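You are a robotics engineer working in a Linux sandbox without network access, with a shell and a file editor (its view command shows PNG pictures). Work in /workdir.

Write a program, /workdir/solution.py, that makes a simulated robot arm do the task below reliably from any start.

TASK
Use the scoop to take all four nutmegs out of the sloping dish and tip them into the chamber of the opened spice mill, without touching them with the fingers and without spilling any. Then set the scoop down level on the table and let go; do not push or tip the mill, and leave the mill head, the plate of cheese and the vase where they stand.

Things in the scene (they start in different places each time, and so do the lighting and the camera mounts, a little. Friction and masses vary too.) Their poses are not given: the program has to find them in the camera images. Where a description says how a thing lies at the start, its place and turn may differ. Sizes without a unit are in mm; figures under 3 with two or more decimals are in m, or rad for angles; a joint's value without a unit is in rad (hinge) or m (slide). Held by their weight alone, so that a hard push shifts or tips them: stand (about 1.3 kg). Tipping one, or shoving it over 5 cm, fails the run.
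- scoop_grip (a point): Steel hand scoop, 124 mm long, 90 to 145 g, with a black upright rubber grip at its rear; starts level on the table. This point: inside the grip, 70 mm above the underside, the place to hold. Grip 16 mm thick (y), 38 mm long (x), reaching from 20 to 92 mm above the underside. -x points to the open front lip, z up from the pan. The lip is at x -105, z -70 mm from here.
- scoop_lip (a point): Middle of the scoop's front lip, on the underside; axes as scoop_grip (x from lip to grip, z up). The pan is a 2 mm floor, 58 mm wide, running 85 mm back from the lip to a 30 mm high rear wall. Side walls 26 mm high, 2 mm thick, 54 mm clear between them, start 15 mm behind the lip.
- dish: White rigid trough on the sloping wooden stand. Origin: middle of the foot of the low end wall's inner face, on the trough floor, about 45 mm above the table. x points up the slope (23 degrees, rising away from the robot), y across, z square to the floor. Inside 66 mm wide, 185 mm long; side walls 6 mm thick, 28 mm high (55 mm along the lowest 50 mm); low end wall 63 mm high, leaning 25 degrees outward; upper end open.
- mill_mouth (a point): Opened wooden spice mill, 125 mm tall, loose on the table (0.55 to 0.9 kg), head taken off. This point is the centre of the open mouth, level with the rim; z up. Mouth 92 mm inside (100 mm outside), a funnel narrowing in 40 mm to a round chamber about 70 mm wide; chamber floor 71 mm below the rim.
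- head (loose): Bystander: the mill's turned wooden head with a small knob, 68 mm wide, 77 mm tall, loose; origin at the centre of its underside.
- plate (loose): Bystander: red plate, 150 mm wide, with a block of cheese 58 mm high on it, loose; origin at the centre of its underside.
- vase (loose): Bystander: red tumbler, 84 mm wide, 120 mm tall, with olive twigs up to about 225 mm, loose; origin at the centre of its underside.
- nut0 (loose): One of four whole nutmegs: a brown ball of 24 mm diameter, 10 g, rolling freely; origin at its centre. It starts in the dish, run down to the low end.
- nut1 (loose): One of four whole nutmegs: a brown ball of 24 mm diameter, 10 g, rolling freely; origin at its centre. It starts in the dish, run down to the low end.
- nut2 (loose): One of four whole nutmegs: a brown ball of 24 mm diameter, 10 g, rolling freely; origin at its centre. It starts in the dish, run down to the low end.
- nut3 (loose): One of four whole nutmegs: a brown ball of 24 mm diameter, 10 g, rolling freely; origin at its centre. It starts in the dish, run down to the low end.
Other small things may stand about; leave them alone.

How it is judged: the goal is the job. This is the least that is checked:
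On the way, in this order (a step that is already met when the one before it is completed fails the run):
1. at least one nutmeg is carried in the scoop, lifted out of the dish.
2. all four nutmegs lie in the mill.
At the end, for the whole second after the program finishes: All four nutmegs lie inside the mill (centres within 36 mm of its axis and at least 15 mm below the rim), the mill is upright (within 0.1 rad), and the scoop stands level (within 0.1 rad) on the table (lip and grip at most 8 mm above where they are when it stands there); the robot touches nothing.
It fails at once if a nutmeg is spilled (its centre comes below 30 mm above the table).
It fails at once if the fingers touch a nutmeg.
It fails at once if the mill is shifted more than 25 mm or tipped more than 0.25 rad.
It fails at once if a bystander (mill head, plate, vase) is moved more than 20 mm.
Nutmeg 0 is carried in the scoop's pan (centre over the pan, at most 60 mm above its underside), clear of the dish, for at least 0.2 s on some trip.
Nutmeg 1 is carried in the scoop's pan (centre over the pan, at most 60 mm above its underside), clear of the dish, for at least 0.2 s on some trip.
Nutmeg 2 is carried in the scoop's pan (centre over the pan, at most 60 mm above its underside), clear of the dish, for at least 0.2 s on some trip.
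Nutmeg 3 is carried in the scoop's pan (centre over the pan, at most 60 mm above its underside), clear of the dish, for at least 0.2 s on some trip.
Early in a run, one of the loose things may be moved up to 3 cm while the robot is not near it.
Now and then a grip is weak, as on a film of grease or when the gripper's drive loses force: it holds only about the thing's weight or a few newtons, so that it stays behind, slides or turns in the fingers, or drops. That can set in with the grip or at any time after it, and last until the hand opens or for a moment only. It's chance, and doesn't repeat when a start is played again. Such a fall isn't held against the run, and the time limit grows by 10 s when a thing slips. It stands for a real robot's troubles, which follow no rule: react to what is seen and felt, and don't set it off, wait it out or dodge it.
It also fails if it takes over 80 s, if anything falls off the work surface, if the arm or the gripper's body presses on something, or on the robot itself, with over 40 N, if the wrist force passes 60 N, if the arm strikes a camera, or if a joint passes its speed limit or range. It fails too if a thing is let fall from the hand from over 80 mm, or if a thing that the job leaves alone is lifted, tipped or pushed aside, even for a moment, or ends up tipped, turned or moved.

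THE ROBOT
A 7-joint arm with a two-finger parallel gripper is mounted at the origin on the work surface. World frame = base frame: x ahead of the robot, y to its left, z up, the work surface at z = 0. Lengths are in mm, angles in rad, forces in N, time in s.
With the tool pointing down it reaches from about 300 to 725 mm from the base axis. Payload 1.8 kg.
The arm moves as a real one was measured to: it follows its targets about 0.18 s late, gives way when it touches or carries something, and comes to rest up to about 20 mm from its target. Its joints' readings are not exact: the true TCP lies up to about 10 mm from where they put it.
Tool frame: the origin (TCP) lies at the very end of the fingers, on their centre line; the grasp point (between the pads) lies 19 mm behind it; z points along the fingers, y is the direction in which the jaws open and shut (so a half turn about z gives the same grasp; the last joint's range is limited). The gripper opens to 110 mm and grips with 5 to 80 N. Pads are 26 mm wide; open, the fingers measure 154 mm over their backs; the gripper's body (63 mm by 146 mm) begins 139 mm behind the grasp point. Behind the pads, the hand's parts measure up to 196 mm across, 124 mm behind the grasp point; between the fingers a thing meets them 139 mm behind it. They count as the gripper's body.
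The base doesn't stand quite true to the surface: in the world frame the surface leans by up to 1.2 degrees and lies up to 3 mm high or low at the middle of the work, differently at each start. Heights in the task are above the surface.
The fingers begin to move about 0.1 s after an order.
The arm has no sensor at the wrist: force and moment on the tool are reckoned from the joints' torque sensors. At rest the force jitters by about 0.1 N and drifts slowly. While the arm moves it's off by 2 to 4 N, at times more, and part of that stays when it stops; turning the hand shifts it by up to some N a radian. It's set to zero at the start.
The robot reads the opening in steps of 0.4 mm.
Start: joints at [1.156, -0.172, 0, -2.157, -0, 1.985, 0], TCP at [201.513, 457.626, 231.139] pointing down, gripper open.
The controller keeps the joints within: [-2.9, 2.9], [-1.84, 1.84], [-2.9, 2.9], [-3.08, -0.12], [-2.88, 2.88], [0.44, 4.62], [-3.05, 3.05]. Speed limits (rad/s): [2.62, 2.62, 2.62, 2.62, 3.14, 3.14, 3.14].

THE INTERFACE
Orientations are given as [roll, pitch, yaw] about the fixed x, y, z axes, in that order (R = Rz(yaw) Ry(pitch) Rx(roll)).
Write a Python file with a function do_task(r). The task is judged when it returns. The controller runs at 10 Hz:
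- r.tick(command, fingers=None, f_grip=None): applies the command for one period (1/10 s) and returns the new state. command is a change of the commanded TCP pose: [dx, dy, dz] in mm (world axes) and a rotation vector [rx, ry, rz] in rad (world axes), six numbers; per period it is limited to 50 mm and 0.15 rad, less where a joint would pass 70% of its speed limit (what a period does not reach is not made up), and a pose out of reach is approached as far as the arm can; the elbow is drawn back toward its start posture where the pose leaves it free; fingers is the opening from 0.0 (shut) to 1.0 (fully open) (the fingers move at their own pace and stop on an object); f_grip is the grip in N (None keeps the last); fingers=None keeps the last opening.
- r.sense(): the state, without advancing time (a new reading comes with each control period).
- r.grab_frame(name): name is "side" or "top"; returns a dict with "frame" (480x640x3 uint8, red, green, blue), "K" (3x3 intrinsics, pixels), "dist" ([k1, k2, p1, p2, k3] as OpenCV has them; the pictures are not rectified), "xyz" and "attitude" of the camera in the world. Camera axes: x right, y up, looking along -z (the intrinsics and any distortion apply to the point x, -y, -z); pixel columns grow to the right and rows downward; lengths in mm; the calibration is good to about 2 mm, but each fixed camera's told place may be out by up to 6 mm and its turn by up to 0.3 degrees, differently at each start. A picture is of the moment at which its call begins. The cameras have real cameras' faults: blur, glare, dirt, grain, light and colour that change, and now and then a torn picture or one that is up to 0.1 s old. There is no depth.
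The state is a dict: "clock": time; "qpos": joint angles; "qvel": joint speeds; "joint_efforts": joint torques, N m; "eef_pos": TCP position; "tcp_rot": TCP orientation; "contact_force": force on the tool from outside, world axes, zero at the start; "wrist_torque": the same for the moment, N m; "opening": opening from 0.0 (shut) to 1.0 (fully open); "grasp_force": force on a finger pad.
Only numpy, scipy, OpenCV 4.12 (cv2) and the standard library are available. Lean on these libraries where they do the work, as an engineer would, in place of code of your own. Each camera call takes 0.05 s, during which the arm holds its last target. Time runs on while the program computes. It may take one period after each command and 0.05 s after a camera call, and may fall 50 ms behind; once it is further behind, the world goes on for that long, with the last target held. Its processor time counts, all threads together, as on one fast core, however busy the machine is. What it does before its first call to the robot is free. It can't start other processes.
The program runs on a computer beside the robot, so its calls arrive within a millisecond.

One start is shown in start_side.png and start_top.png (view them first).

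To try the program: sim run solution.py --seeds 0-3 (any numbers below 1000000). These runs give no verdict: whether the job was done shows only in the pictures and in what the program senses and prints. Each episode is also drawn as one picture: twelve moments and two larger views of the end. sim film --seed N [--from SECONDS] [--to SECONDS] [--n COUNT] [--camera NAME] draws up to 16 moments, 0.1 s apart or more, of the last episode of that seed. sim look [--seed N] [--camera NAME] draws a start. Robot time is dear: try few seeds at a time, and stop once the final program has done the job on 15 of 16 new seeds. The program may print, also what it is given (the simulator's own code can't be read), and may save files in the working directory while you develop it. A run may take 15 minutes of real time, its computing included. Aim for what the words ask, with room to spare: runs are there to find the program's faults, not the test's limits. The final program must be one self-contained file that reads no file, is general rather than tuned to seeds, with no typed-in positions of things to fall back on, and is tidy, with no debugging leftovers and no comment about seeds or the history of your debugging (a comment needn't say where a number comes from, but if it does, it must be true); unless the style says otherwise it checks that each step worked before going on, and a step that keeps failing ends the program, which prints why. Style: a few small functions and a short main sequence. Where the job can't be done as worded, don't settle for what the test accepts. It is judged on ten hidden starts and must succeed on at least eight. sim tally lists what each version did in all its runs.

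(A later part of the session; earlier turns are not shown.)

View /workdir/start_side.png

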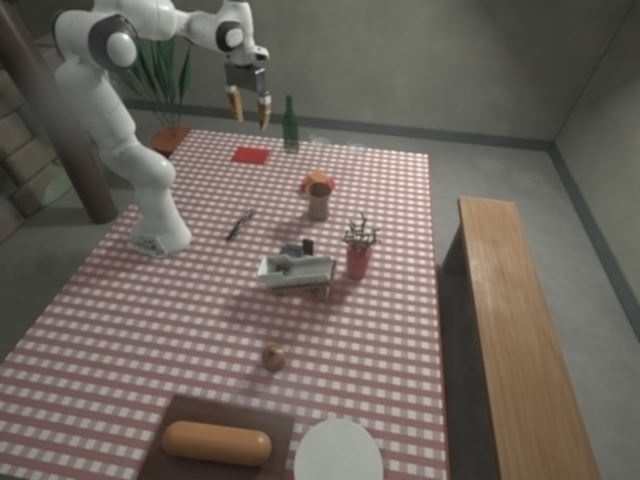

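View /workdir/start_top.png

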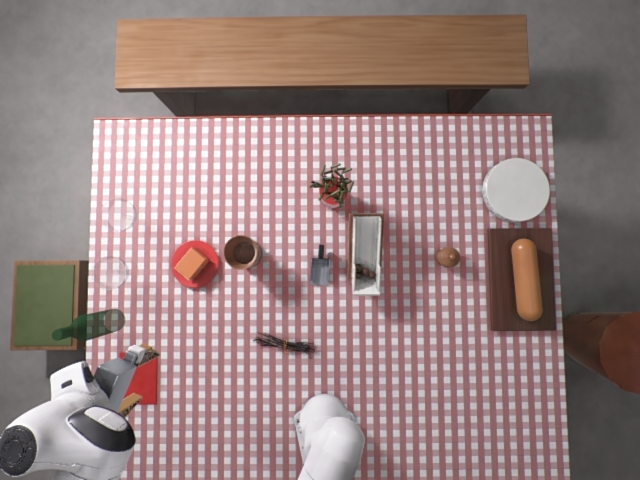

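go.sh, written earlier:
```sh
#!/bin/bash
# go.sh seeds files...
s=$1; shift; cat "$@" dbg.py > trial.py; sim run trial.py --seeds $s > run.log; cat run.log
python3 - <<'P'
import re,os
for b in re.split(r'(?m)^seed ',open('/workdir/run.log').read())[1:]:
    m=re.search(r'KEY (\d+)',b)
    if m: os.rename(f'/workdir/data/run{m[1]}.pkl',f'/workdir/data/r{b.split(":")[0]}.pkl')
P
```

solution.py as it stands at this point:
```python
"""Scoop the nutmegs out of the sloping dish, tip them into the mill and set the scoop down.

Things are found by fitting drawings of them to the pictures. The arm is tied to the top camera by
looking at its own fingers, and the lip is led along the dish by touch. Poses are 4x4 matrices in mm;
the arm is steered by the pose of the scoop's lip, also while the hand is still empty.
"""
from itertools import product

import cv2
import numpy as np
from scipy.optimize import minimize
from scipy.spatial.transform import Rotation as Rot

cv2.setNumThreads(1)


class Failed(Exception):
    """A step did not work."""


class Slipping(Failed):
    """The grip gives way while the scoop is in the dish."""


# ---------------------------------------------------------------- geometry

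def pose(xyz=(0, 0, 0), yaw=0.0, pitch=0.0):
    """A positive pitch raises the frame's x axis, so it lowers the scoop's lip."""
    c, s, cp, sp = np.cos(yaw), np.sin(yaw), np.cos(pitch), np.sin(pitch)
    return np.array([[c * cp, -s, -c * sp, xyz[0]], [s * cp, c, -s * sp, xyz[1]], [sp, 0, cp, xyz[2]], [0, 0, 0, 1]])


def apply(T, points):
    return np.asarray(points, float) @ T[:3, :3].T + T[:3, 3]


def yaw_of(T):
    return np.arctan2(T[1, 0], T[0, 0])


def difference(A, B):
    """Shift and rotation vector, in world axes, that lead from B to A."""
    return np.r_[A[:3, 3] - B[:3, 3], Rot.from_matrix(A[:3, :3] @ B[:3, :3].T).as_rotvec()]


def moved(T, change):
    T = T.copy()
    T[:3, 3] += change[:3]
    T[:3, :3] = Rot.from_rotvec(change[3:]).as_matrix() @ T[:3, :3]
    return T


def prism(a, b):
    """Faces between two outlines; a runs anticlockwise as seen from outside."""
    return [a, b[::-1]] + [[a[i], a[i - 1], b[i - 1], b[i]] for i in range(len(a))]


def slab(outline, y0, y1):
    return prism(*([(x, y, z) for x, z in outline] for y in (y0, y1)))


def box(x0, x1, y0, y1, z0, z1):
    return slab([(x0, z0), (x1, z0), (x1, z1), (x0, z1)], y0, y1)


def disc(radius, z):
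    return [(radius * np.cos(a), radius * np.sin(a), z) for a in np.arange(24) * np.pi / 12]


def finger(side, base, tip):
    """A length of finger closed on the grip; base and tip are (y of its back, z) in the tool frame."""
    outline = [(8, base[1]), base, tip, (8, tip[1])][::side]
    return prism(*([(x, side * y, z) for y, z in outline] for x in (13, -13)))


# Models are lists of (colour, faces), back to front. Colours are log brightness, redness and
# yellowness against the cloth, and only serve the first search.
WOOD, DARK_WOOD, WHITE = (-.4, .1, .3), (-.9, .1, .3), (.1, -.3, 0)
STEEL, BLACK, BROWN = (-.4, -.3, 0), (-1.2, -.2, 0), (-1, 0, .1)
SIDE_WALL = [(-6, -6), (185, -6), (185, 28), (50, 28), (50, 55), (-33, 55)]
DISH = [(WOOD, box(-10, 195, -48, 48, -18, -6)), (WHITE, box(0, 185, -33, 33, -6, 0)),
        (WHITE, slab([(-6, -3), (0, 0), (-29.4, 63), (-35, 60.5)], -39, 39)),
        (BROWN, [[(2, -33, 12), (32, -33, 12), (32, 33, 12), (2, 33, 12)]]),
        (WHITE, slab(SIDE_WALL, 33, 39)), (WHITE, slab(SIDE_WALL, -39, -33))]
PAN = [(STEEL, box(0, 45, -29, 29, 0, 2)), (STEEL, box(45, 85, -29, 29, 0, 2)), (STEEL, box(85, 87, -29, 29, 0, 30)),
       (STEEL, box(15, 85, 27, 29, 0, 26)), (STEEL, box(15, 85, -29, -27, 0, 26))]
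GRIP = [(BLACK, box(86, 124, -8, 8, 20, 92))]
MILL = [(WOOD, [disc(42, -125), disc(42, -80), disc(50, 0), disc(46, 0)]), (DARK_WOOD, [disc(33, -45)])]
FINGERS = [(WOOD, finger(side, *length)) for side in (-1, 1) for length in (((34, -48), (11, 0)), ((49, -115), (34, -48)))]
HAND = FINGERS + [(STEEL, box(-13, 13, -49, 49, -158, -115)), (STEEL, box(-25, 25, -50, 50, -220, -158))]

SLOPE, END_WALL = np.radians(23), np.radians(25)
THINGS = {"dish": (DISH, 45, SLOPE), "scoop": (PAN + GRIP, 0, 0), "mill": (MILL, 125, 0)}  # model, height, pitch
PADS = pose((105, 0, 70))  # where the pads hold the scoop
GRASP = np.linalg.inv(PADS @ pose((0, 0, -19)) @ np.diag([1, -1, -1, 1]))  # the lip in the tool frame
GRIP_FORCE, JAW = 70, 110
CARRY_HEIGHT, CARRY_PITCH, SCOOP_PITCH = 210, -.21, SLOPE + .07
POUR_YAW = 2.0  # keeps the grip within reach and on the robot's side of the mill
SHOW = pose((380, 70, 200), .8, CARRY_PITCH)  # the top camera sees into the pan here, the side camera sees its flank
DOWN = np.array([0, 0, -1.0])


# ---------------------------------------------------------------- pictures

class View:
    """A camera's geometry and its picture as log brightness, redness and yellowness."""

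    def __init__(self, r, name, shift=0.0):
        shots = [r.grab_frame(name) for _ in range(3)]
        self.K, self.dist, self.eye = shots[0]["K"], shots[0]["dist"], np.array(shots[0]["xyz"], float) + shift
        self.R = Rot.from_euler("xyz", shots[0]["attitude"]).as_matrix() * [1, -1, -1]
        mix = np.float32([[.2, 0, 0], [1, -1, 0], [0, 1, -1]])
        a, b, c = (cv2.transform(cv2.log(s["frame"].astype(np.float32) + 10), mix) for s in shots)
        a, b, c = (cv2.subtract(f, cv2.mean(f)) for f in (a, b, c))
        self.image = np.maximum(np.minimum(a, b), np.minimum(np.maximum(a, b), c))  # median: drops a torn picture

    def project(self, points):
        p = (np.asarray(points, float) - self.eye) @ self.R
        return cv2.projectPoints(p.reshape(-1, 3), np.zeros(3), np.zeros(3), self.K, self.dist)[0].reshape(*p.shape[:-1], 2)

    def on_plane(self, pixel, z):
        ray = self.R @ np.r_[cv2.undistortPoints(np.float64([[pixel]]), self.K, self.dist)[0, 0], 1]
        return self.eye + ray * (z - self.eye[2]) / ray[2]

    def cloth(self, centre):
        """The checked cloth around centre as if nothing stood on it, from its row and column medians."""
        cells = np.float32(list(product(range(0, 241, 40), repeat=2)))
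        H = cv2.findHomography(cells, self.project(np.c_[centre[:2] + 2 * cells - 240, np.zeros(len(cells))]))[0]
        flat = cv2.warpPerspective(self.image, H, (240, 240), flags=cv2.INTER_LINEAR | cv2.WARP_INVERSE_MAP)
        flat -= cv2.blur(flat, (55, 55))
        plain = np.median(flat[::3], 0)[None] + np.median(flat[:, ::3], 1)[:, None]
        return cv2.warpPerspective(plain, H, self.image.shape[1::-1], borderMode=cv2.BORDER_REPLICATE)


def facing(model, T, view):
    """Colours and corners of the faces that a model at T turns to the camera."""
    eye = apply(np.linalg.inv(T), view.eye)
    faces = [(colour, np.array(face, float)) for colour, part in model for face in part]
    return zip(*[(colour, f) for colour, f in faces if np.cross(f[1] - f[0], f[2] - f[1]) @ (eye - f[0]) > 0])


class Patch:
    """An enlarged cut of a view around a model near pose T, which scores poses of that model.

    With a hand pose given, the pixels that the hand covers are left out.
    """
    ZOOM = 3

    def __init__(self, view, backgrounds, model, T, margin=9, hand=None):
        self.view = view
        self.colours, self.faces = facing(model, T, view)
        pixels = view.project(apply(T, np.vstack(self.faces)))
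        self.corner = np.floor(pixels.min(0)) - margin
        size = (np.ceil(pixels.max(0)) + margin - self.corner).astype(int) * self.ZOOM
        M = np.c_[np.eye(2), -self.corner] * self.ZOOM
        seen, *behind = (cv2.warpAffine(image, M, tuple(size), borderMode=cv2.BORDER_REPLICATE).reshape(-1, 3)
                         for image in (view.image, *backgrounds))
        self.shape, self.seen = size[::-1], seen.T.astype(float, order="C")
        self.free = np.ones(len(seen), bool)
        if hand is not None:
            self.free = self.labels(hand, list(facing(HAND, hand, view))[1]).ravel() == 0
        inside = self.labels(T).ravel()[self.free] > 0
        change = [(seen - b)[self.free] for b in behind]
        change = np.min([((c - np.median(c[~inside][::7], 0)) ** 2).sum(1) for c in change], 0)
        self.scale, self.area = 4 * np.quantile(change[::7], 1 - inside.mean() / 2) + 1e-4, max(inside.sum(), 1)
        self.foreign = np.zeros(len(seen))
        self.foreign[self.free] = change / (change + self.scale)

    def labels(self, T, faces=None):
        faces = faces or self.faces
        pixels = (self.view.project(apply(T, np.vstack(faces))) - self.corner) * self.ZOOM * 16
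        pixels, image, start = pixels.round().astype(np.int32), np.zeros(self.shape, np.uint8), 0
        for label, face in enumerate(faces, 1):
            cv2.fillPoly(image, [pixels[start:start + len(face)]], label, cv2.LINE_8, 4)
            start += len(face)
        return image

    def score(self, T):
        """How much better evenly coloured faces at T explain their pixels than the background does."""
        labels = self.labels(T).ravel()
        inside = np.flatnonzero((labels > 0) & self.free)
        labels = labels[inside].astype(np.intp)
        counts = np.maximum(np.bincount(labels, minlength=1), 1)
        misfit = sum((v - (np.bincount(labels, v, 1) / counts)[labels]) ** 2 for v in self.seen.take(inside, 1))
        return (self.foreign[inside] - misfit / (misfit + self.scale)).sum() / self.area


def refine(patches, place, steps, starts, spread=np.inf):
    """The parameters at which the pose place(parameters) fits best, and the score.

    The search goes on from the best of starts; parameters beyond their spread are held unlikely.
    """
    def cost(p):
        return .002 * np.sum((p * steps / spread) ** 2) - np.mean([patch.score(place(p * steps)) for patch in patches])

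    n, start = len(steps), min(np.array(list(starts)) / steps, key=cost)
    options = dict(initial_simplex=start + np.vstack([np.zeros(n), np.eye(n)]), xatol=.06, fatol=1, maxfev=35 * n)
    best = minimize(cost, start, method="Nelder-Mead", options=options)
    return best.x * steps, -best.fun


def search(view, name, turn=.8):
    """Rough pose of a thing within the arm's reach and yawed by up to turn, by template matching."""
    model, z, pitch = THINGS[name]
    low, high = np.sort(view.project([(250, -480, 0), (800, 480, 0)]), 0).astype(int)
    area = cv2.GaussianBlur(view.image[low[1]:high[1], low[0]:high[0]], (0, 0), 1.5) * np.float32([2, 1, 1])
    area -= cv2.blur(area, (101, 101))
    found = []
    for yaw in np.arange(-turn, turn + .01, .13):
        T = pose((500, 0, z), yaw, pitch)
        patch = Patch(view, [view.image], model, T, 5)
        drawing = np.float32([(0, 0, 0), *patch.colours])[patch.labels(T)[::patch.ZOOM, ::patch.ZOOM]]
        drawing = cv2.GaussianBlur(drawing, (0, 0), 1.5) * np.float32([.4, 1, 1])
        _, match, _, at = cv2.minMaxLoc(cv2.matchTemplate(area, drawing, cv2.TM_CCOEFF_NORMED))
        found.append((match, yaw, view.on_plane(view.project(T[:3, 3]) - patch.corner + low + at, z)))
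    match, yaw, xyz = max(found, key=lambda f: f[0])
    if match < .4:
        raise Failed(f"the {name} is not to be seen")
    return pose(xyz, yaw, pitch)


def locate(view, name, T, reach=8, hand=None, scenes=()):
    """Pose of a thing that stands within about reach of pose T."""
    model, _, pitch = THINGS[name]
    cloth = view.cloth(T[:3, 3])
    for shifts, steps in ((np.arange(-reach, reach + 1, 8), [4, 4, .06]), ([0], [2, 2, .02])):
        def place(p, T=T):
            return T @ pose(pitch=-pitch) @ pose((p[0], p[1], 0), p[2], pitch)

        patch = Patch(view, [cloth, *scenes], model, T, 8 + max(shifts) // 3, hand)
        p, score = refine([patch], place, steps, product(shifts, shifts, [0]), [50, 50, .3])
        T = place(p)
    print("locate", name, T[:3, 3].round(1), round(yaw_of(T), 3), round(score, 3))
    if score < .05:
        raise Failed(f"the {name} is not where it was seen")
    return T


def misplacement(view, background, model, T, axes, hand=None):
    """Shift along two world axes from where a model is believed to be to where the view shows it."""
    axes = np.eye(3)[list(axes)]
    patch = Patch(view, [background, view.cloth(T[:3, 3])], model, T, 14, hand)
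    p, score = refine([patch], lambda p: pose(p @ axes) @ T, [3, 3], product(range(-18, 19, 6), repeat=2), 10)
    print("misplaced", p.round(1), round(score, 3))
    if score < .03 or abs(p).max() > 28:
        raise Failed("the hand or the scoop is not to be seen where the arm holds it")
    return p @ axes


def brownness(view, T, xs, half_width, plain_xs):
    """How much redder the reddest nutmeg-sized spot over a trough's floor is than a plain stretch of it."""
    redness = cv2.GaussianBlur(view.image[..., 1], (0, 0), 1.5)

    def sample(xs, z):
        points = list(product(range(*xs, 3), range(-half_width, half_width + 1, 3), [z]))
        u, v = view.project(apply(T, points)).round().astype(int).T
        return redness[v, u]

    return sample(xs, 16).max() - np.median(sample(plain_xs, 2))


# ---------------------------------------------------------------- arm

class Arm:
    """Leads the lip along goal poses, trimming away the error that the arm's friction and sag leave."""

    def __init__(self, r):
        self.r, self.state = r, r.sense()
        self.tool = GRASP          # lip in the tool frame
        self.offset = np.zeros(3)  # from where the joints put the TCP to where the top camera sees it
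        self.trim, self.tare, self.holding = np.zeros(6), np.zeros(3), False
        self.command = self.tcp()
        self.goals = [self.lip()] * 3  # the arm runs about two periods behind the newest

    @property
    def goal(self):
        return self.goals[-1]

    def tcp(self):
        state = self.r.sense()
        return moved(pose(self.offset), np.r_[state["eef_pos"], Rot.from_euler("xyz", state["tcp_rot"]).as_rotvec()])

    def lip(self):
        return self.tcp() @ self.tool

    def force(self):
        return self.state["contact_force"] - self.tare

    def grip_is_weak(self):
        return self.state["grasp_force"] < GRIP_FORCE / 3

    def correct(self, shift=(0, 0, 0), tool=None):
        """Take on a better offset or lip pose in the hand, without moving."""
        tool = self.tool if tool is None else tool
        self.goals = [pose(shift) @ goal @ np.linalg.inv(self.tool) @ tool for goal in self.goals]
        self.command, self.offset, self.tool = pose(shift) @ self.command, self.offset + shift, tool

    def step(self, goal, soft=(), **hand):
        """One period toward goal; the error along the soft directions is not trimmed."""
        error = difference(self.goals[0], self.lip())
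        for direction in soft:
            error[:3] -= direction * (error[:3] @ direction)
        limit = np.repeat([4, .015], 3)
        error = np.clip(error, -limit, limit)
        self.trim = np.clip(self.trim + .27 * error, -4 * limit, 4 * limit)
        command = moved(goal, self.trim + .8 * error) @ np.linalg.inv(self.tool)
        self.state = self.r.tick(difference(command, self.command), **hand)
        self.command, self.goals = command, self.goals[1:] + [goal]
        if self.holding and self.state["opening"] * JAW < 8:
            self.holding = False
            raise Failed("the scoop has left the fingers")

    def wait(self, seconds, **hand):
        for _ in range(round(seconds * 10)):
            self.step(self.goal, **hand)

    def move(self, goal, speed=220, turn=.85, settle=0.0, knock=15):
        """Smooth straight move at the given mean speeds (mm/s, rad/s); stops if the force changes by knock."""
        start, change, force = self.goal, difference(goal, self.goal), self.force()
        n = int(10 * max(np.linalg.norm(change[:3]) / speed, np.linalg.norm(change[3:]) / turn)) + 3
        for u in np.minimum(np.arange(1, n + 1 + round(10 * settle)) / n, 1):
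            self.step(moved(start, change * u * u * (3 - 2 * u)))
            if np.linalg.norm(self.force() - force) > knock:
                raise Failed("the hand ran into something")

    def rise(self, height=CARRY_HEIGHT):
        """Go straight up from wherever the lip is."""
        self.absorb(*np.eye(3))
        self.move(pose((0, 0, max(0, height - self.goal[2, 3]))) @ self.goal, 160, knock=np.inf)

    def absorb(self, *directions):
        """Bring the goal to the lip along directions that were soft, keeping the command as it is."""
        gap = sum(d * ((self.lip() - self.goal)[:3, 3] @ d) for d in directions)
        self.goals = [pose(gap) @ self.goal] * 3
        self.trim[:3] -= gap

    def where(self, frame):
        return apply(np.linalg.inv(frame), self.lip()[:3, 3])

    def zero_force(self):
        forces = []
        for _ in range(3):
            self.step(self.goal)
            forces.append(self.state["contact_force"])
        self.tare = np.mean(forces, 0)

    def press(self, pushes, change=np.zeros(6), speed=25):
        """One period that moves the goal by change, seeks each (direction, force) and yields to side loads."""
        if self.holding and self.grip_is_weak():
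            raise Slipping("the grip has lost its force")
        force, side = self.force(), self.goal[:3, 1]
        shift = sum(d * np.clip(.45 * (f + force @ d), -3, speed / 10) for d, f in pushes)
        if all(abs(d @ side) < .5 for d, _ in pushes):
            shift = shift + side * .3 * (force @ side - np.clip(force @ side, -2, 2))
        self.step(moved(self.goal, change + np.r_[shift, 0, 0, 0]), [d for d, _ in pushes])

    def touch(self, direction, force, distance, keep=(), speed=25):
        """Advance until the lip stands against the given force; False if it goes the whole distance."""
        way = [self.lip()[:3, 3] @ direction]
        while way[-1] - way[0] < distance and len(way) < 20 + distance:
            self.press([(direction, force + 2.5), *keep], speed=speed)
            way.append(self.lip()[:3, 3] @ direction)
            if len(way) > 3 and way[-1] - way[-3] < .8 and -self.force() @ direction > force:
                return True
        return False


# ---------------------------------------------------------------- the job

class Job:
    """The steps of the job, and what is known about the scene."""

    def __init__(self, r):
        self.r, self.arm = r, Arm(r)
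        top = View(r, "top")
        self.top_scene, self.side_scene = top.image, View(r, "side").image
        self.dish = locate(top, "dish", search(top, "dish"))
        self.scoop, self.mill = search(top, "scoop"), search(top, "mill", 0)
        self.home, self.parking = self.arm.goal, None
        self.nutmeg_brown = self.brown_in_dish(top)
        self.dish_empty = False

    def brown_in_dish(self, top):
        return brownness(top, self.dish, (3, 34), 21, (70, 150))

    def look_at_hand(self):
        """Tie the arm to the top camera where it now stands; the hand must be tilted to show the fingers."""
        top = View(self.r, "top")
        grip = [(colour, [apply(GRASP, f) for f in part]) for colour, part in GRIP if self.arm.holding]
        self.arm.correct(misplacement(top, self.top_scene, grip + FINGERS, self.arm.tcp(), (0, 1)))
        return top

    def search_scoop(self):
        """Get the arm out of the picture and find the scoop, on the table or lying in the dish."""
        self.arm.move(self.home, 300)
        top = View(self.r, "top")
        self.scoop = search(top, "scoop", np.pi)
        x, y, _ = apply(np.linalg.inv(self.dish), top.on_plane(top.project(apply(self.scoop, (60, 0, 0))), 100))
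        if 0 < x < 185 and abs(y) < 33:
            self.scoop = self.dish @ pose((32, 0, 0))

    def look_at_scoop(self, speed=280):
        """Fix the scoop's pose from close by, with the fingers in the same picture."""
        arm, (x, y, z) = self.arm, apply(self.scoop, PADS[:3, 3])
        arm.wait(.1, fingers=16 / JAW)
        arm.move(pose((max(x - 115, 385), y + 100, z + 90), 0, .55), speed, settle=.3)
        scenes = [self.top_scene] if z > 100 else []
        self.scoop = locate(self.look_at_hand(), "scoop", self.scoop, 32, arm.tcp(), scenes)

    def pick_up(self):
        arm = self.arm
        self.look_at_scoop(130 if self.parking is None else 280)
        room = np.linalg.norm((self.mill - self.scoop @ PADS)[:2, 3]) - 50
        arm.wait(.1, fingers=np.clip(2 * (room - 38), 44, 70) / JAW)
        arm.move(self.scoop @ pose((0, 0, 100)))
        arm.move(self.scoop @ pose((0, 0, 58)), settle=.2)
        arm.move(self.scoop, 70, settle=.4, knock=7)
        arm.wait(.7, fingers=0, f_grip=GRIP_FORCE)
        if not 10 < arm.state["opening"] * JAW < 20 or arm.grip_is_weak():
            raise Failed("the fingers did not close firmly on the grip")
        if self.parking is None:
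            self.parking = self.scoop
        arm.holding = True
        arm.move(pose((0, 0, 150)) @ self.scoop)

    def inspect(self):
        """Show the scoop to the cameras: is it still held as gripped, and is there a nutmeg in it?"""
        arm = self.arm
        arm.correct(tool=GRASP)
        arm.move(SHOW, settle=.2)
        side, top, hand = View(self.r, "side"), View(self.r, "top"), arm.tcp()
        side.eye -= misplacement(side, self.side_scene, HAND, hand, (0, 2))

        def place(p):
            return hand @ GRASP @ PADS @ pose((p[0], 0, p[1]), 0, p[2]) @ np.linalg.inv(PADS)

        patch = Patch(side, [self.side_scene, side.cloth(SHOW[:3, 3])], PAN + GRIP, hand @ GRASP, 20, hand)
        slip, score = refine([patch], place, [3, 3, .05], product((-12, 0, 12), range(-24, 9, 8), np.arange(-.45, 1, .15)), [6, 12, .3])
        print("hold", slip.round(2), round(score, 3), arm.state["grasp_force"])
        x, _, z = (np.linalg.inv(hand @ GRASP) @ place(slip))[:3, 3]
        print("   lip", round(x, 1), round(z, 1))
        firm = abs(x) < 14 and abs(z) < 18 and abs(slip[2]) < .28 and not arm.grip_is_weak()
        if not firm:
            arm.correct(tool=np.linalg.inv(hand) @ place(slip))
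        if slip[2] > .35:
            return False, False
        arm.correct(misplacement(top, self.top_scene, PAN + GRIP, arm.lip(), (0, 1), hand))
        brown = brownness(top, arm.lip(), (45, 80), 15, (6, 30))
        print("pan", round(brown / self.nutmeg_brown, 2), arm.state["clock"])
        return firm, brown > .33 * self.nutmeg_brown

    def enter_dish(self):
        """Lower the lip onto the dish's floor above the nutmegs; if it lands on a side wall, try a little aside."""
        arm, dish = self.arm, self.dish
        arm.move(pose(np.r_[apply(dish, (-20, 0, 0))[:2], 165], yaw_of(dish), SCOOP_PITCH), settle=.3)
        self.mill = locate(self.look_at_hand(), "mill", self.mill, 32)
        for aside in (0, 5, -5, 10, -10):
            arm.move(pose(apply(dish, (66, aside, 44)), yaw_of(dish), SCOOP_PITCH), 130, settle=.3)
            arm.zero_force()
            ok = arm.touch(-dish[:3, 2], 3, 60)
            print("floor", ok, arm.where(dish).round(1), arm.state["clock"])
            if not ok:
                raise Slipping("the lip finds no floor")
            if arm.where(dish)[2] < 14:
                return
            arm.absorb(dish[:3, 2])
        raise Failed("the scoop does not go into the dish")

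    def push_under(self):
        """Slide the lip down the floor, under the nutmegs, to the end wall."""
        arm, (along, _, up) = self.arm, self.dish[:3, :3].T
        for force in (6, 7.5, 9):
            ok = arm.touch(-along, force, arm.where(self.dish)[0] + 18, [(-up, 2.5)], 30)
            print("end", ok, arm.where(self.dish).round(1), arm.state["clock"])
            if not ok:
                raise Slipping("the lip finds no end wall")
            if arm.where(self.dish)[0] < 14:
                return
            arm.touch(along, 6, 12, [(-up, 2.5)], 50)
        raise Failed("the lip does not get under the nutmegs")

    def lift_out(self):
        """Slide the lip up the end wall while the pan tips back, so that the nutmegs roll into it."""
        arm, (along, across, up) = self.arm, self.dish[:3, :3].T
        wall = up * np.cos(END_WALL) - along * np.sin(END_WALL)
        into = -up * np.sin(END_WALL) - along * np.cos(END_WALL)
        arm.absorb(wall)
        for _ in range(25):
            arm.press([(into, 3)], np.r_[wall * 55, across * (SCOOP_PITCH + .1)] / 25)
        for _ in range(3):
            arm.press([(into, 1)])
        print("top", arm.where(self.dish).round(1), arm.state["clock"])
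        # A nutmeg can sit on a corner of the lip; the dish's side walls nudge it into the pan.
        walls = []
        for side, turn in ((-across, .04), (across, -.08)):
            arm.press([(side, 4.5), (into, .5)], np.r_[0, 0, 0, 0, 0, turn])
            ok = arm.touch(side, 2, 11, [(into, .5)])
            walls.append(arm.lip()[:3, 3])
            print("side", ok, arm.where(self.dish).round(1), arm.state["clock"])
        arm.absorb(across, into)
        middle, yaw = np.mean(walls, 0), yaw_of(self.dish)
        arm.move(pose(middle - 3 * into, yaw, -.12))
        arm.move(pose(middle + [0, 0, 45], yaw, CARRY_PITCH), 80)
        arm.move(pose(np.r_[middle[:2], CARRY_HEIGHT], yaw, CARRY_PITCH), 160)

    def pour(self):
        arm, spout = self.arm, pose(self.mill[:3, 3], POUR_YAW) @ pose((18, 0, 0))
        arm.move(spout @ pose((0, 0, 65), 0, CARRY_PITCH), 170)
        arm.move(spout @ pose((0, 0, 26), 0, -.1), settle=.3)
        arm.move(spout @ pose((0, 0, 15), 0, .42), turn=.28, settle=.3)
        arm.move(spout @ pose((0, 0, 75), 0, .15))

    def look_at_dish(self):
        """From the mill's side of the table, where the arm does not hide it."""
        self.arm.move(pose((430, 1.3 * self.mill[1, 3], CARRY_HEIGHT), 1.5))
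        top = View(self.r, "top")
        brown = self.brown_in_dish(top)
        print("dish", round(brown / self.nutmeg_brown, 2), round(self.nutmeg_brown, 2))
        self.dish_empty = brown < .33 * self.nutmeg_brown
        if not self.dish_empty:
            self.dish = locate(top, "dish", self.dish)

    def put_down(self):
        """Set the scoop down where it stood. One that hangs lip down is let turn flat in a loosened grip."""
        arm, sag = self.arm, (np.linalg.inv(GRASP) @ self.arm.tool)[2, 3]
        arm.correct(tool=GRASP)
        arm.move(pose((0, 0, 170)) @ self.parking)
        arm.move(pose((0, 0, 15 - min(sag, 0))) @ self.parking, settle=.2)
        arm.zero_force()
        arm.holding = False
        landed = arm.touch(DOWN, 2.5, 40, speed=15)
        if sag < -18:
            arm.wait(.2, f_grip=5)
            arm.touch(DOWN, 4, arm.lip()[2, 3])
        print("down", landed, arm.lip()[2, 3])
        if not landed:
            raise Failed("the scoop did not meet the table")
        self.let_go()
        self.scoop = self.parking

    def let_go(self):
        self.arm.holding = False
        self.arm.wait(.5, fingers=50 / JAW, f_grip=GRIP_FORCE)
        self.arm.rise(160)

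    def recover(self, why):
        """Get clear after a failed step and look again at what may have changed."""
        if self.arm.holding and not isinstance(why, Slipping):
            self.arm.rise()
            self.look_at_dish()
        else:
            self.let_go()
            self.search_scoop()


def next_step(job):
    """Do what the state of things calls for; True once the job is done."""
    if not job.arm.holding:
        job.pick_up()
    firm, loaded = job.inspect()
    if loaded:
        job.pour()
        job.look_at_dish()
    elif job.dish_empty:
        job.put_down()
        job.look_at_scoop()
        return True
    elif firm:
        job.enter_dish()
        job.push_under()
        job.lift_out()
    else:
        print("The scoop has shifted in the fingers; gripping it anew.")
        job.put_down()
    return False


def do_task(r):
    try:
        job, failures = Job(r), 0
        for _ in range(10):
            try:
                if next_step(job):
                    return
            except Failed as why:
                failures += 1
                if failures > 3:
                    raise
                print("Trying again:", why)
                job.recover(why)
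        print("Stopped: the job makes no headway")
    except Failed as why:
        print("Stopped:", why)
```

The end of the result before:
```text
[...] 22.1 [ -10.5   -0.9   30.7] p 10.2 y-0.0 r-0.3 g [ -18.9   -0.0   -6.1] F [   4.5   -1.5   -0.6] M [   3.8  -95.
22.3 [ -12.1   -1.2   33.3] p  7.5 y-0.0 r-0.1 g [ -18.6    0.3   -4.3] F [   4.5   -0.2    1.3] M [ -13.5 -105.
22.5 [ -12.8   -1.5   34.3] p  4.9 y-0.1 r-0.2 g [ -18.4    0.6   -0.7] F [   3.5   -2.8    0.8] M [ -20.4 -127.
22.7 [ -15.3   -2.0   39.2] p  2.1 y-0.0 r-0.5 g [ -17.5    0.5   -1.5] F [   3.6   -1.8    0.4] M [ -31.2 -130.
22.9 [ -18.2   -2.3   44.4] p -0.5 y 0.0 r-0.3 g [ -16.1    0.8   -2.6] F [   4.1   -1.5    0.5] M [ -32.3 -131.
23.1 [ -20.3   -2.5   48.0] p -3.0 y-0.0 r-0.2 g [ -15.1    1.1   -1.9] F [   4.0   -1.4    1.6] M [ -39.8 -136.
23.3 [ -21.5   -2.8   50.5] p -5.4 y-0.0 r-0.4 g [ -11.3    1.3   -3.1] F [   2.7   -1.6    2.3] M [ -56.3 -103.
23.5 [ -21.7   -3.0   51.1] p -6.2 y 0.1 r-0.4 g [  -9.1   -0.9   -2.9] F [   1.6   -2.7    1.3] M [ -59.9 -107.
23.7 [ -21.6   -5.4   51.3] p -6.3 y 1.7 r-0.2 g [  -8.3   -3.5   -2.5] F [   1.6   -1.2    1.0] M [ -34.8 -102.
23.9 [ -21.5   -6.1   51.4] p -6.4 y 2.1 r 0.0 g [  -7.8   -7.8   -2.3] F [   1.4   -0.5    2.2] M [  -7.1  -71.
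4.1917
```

```bash
cd /workdir; cat > ed.py <<'E'
s=open('solution.py').read()
def rep(a,b):
    global s
    assert s.count(a)==1,a
    s=s.replace(a,b)
def span(a,b,new):
    global s
    i=s.index(a);j=s.index(b,i) if b else len(s)
    s=s[:i]+new+s[j:]
def save(): open('solution.py','w').write(s)
E
python3 - <<'E'
from ed import *
rep("PADS = pose((105, 0, 70))  # where the pads hold the scoop","PADS = pose((105, 0, 78))  # where the pads hold the scoop; high, to keep the fingers clear of a mill beside it")
rep('''            if len(way) > 3 and way[-1] - way[-3] < .8 and -self.force() @ direction > force:
''','''            stalled = len(way) > 3 and way[-1] - way[-3] < .8
            if len(way) > 3 and -self.force() @ direction > (force if stalled else force + 1.5):
''')
rep("        return False\n\n\n# ---","        return way[-1] - way[0] < distance\n\n\n# ---")
span("    def look_at_scoop","    def inspect",'''    def look_at_scoop(self):
        """Fix the scoop's pose from close by, with the fingers in the same picture."""
        arm, (x, y, z) = self.arm, apply(self.scoop, PADS[:3, 3])
        arm.wait(.1, fingers=16 / JAW)
        arm.move(pose((max(x - 115, 385), y + 100, z + 75), 0, .55), settle=.3)
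        arm.wait(EARLY - arm.state["clock"])
        scenes = [self.top_scene] if z > 100 else []
        top = self.look_at_hand()
        self.scoop = locate(top, "scoop", self.scoop, 32, arm.tcp(), scenes)
        return top

    def pick_up(self):
        arm = self.arm
        self.look_at_scoop()
        # Beside the mill, the finger on its side goes down the middle of the gap between rim and grip.
        away = (self.scoop @ PADS - self.mill)[:3, 3] * [1, 1, 0]
        slack = np.linalg.norm(away) - 90
        away, near = away / np.linalg.norm(away), np.clip(slack / 2, 5, 27)
        far = max(near, 15)
        self.opening, grasp = (16 + near + far) / JAW, pose(away * (far - near) / 2) @ self.scoop
        print("slack", slack)
        arm.wait(.1, fingers=self.opening)
        arm.move(grasp @ pose((0, 0, 100)))
        arm.move(grasp @ pose((0, 0, 52)), settle=.4)
        arm.move(grasp, 55, settle=.3, knock=6)
        arm.wait(.7, fingers=0, f_grip=GRIP_FORCE)
        if not 10 < arm.state["opening"] * JAW < 20 or arm.grip_is_weak():
            raise Failed("the fingers did not close firmly on the grip")
        if self.parking is None:
            self.parking = pose(away * max(0, 45 - slack)) @ self.scoop
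        arm.holding = True
        arm.move(pose((0, 0, 150)) @ grasp)

''')
rep("DOWN = np","EARLY = 7  # s; the scoop is last looked at no sooner, as things may be moved early in a run\nDOWN = np")
rep("self.home, self.parking = self.arm.goal, None","self.home, self.parking, self.opening = self.arm.goal, None, 1.0")
rep("fingers=50 / JAW, f_grip=GRIP_FORCE","fingers=min(self.opening, 50 / JAW), f_grip=GRIP_FORCE")
rep("self.dish_empty = False","self.dish_empty = self.scooped = False")
rep("(3, 34), 21, (70, 150))","(-12, 40), 21, (70, 150))")
rep("np.median(sample(plain_xs, 2))","np.quantile(sample(plain_xs, 2), .3)")
rep("        if slip[2] > .35:\n","        scooped, self.scooped = self.scooped, False\n        if slip[2] > .35:\n")
rep("return firm, brown > .33 * self.nutmeg_brown","return firm, scooped or brown > .45 * self.nutmeg_brown")
rep("brown < .33 * self.nutmeg_brown","brown < .4 * self.nutmeg_brown")
rep("for aside in (0, 5, -5, 10, -10):","for aside in np.sign(dish[1, 3]) * np.array([1, 6, -4, 11, -9]):")
rep("arm.where(dish)[2] < 14","arm.where(dish)[2] < 17")
rep("for force in (6, 7.5, 9):","for force in (4, 6, 7.5, 9):")
rep("            arm.touch(along, 6, 12, [(-up, 2.5)], 50)\n","            if force > 4:\n                arm.touch(along, 6, 12, [(-up, 2.5)], 50)\n")
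span("        arm.absorb(wall)\n","        print(\"top\"",'''        for _ in range(4):
            arm.press([(-along, 2), (-up, .5)])
        arm.absorb(wall)
        # The tilt comes late, which keeps the pan's heel off the floor.
        for tilt in np.diff(np.linspace(0, 1, 27) ** 1.3) * (SCOOP_PITCH + .08):
            arm.press([(into, 2)], np.r_[wall * 58 / 26, across * tilt])
        for _ in range(3):
            arm.press([(into, 1)])
''')
rep("arm.touch(side, 2, 11,","arm.touch(side, 2, 14,")
rep("CARRY_HEIGHT], yaw, CARRY_PITCH), 160)\n","CARRY_HEIGHT], yaw, CARRY_PITCH), 160)\n        self.scooped = True\n")
rep("(0, 0, 26), 0, -.1","(0, 0, 29), 0, -.1");rep("(0, 0, 15), 0, .42","(0, 0, 18), 0, .42")
save()
E
./go.sh 0-9 solution.py | grep -v 'drawn\|misplaced\|locate\|hold\|peaks\|printed'; grep peaks run.log | cut -c75-; python3 chk.py 0 1 2 3 4 5 6 7 8 9
```

View /workdir/pics/z.png

```text
seed 0: ran (52.45 s, 0.85 s of it while the program computed)
    slack 101.91297789446983
       lip -0.2 -1.3
    pan 0.19 13.675
    floor True [65.5  2.   2.7] 20.3083
    end True [26.9  2.6  3.5] 23.9083
    end True [5.3 2.  4.9] 25.5083
    top [-20.   -2.2  54.8] 28.8083
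    side True [-20.9  -6.2  57.8] 29.8083
    side True [-23.6  -0.4  57.4] 30.9083
       lip -0.3 2.6
    pan 1.44 34.3083
    dish 0.14 0.17
       lip -0.1 -1.5
    pan 0.12 43.2
    down True 0.14232952717338776
    KEY 446103 end 51.1
seed 1: ran (52.62 s, 0.92 s of it while the program computed)
    slack 149.80462381746358
       lip 6.3 1.3
    pan 0.05 13.3417
    floor True [66.8 -0.3 -2.7] 20.2
    end True [ 1.1 -1.6 -1.5] 24.7
    top [-23.6  -0.7  48.9] 28.0
    side True [-21.3  -6.1  50. ] 28.8
    side True [-15.7   6.2  53.5] 31.3
       lip 3.1 -0.0
    pan 0.75 35.0
    dish 0.06 0.24
       lip 5.1 0.4
    pan 0.05 43.5583
    down True -0.9887021471523951
    KEY 448962 end 51.3
seed 2: ran (53.05 s, 0.85 s of it while the program computed)
    slack 139.91626562909732
       lip 4.3 -7.2
    pan 0.08 13.575
    floor True [63.3  1.7  5. ] 20.1083
    end True [-1.6  0.   6.1] 24.2083
    top [-25.4  -1.7  57.2] 27.5083
    side True [-17.4 -10.1  61.5] 29.3083
    side True [-20.3  -3.1  64.5] 30.8083
       lip 2.7 -1.3
    pan 1.4 34.1083
    dish 0.08 0.3
       lip 3.5 -7.6
    pan 0.11 43.775
    down True 0.5669605118503185
    KEY 435170 end 51.8
seed 3: ran (51.48 s, 0.88 s of it while the program computed)
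    slack 90.14996909150733
       lip 1.5 -5.1
    pan 0.21 13.5083
    floor True [65.8 -2.2  2. ] 19.7417
    end True [ 2.  -1.1  1.4] 24.1417
    top [-24.   -1.   50.6] 27.4417
    side True [-26.  -14.3  53.8] 29.1417
    side True [-22.1  -4.5  53.9] 30.6417
       lip -3.9 -0.8
    pan 0.82 34.2417
    dish 0.02 0.35
       lip 3.9 -12.2
    pan 0.19 42.4083
    down True 1.389287383696562
    KEY 427659 end 50.2
seed 4: stopped at 80.00 s: out of time (80.0 s, 1.22 s of it while the program computed)
    slack 140.7272709425729
       lip 13.3 -2.3
    pan 0.19 13.5333
    floor True [64.6  0.2 -2.3] 20.225
    end True [-0.8 -0.9 -0.9] 24.225
    top [-24.4  -0.3  49.2] 27.525
    side True [-21.1 -11.6  55.5] 29.325
    side True [-23.7  -4.3  54.8] 31.225
       lip 6.1 2.3
    pan 1.19 34.625
    dish 0.74 0.32
       lip 9.7 -6.6
    pan 0.17 44.0667
    floor True [66.6  0.7 -1.3] 50.6083
    end True [-3.1  0.1  0.3] 54.7083
    top [-26.4   0.2  50.1] 58.0083
    side True [-21.   -6.7  53.9] 58.9083
    side True [-21.5   3.3  56.8] 60.1083
       lip 10.5 0.4
    pan 0.78 63.4083
    dish 0.14 0.32
       lip 10.4 -6.9
    pan 0.2 72.7667
    down True 0.7714541400012536
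    Exception ignored in: <_io.TextIOWrapper mode='rw' encoding='UTF-8'>
    Traceback (most recent call last):
    BrokenPipeError: [Errno 32] Broken pipe
seed 5: ran (53.0 s, 1.0 s of it while the program computed)
    slack 116.25853700565276
       lip 8.2 -0.8
    pan 0.07 13.425
    floor True [67.8  0.7 -4.3] 20.2833
    end True [-0.1 -2.  -3.6] 24.9833
    top [-24.3  -2.4  45.5] 28.2833
    side True [-22.8 -16.6  49.9] 30.2833
    side True [-18.3  -7.   52.5] 31.7833
       lip 1.3 3.5
    pan 0.65 35.4833
    dish 0.16 0.19
       lip 8.1 -2.6
    pan 0.07 43.8
    down True -0.7668739080984466
    KEY 438584 end 51.6
seed 6: ran (53.26 s, 0.96 s of it while the program computed)
    slack 0.4196464785533891
       lip 2.3 -3.4
    pan 0.11 13.8417
    floor True [66.4 -0.1 25.4] 19.0417
    floor True [64.1  4.  -1.8] 22.2417
    end True [ 6.1  4.5 -0.9] 26.2417
    top [-19.9   1.9  44.6] 29.5417
    side True [-36.4   0.4  53.4] 30.6417
    side True [-34.9   3.9  48.6] 31.6417
       lip -2.0 2.9
    pan 1.01 34.9417
    dish 0.15 0.34
       lip -2.8 5.8
    pan 0.13 43.6917
    down True 0.0955600345231673
    KEY 483099 end 52.0
seed 7: ran (88.27 s, 1.67 s of it while the program computed)
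    slack 152.38607317771283
    Trying again: the fingers did not close firmly on the grip
    slack 145.33134686691264
       lip 37.0 -32.8
    The scoop has shifted in the fingers; gripping it anew.
    down False 1.7344879740412154
    Trying again: the scoop did not meet the table
    slack 140.61731291366414
       lip -3.0 7.4
    pan 0.08 44.9583
    floor True [67.  -1.5 26.5] 50.2167
    floor True [61.7 -4.5 27.1] 52.4167
    floor True [64.5  3.9 -0.5] 55.8167
    end True [23.9  4.2  0.9] 59.4167
    end True [ 1.   2.9 -0.4] 61.2167
    top [-26.3   1.9  47.9] 64.5167
    side True [-25.7  -6.7  50.4] 65.5167
    side True [-27.3   2.   52.1] 67.0167
       lip -0.6 2.4
    pan 1.02 70.4167
    dish 0.01 0.32
       lip 1.1 -0.9
    pan 0.08 78.675
    down True -0.6532402586732005
    KEY 413366 end 86.9
seed 8: ran (53.28 s, 0.88 s of it while the program computed)
    slack 162.50269177588524
       lip 0.8 -2.3
    pan 0.11 14.1167
    floor True [64.5 -0.3 -0.3] 20.2667
    end True [25.2  0.6  0.2] 23.1667
    end True [-2.3  1.   0.7] 24.4667
    top [-40.1   2.6  50.7] 27.7667
    side True [-35.3  -2.7  51.2] 28.8667
    side True [-28.4   5.8  51.2] 30.2667
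       lip -0.4 2.7
    pan 1.08 33.4667
    dish 0.09 0.33
       lip 2.4 -6.8
    pan 0.11 43.325
    down True 0.9075382958656064
    KEY 468824 end 52.0
seed 9: ran (51.25 s, 0.85 s of it while the program computed)
    slack 105.81913126220203
       lip 3.3 2.4
    pan 0.04 13.5
    floor True [65.8 -1.6  1.8] 19.8333
    end True [-0.3 -0.6  2.6] 24.2333
    top [-36.9   1.9  53.3] 27.5333
    side True [-36.9  -2.6  53.9] 28.6333
    side True [-35.3   1.5  51.4] 29.9333
       lip 2.2 -6.1
    pan 0.86 33.7333
    dish 0.07 0.24
       lip 6.7 -6.2
    pan 0.08 42.1833
    down True 3.5968819569906074
    KEY 455467 end 49.9
10 run
: {'wrist_N': 5.89, 'joint_speed': 0.47}
: {'wrist_N': 4.88, 'joint_speed': 0.48}
: {'wrist_N': 5.99, 'joint_speed': 0.52}
: {'wrist_N': 5.05, 'joint_speed': 0.53}
: {'wrist_N': 6.56, 'joint_speed': 0.52}
: {'wrist_N': 6.18, 'joint_speed': 0.48}
: {'wrist_N': 10.24, 'joint_speed': 0.56}
: {'wrist_N': 5.75, 'joint_speed': 0.53}
: {'wrist_N': 7.19, 'joint_speed': 0.48}
: {'wrist_N': 6.94, 'joint_speed': 0.54}
0 dish low [1.5 0. ] high [0. 0.] mill [-0.3 -0.4]
1 dish low [0.  0.7] high [-0.7  0. ] mill [-0.   0.1]
2 dish low [ 0.  -2.2] high [0. 0.] mill [-0.1  0.2]
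3 dish low [-0.7 -1.5] high [-1.5  0. ] mill [-0.1  0.5]
4 dish low [0.7 0. ] high [0. 0.] mill [-0.  0.]
5 dish low [-0.7 -1.5] high [-0.7  0. ] mill [0. 0.]
6 dish low [-16.1   2.9] high [-14.6   0.7] mill [ 0. -0.]
7 dish low [ 0.  -1.5] high [0. 0.] mill [-0.1  0.9]
8 dish low [-21.2   0.7] high [-22.6  -2.2] mill [0. 0.]
9 dish low [-18.2  -0.7] high [-18.2  -2.2] mill [0. 0.]
```

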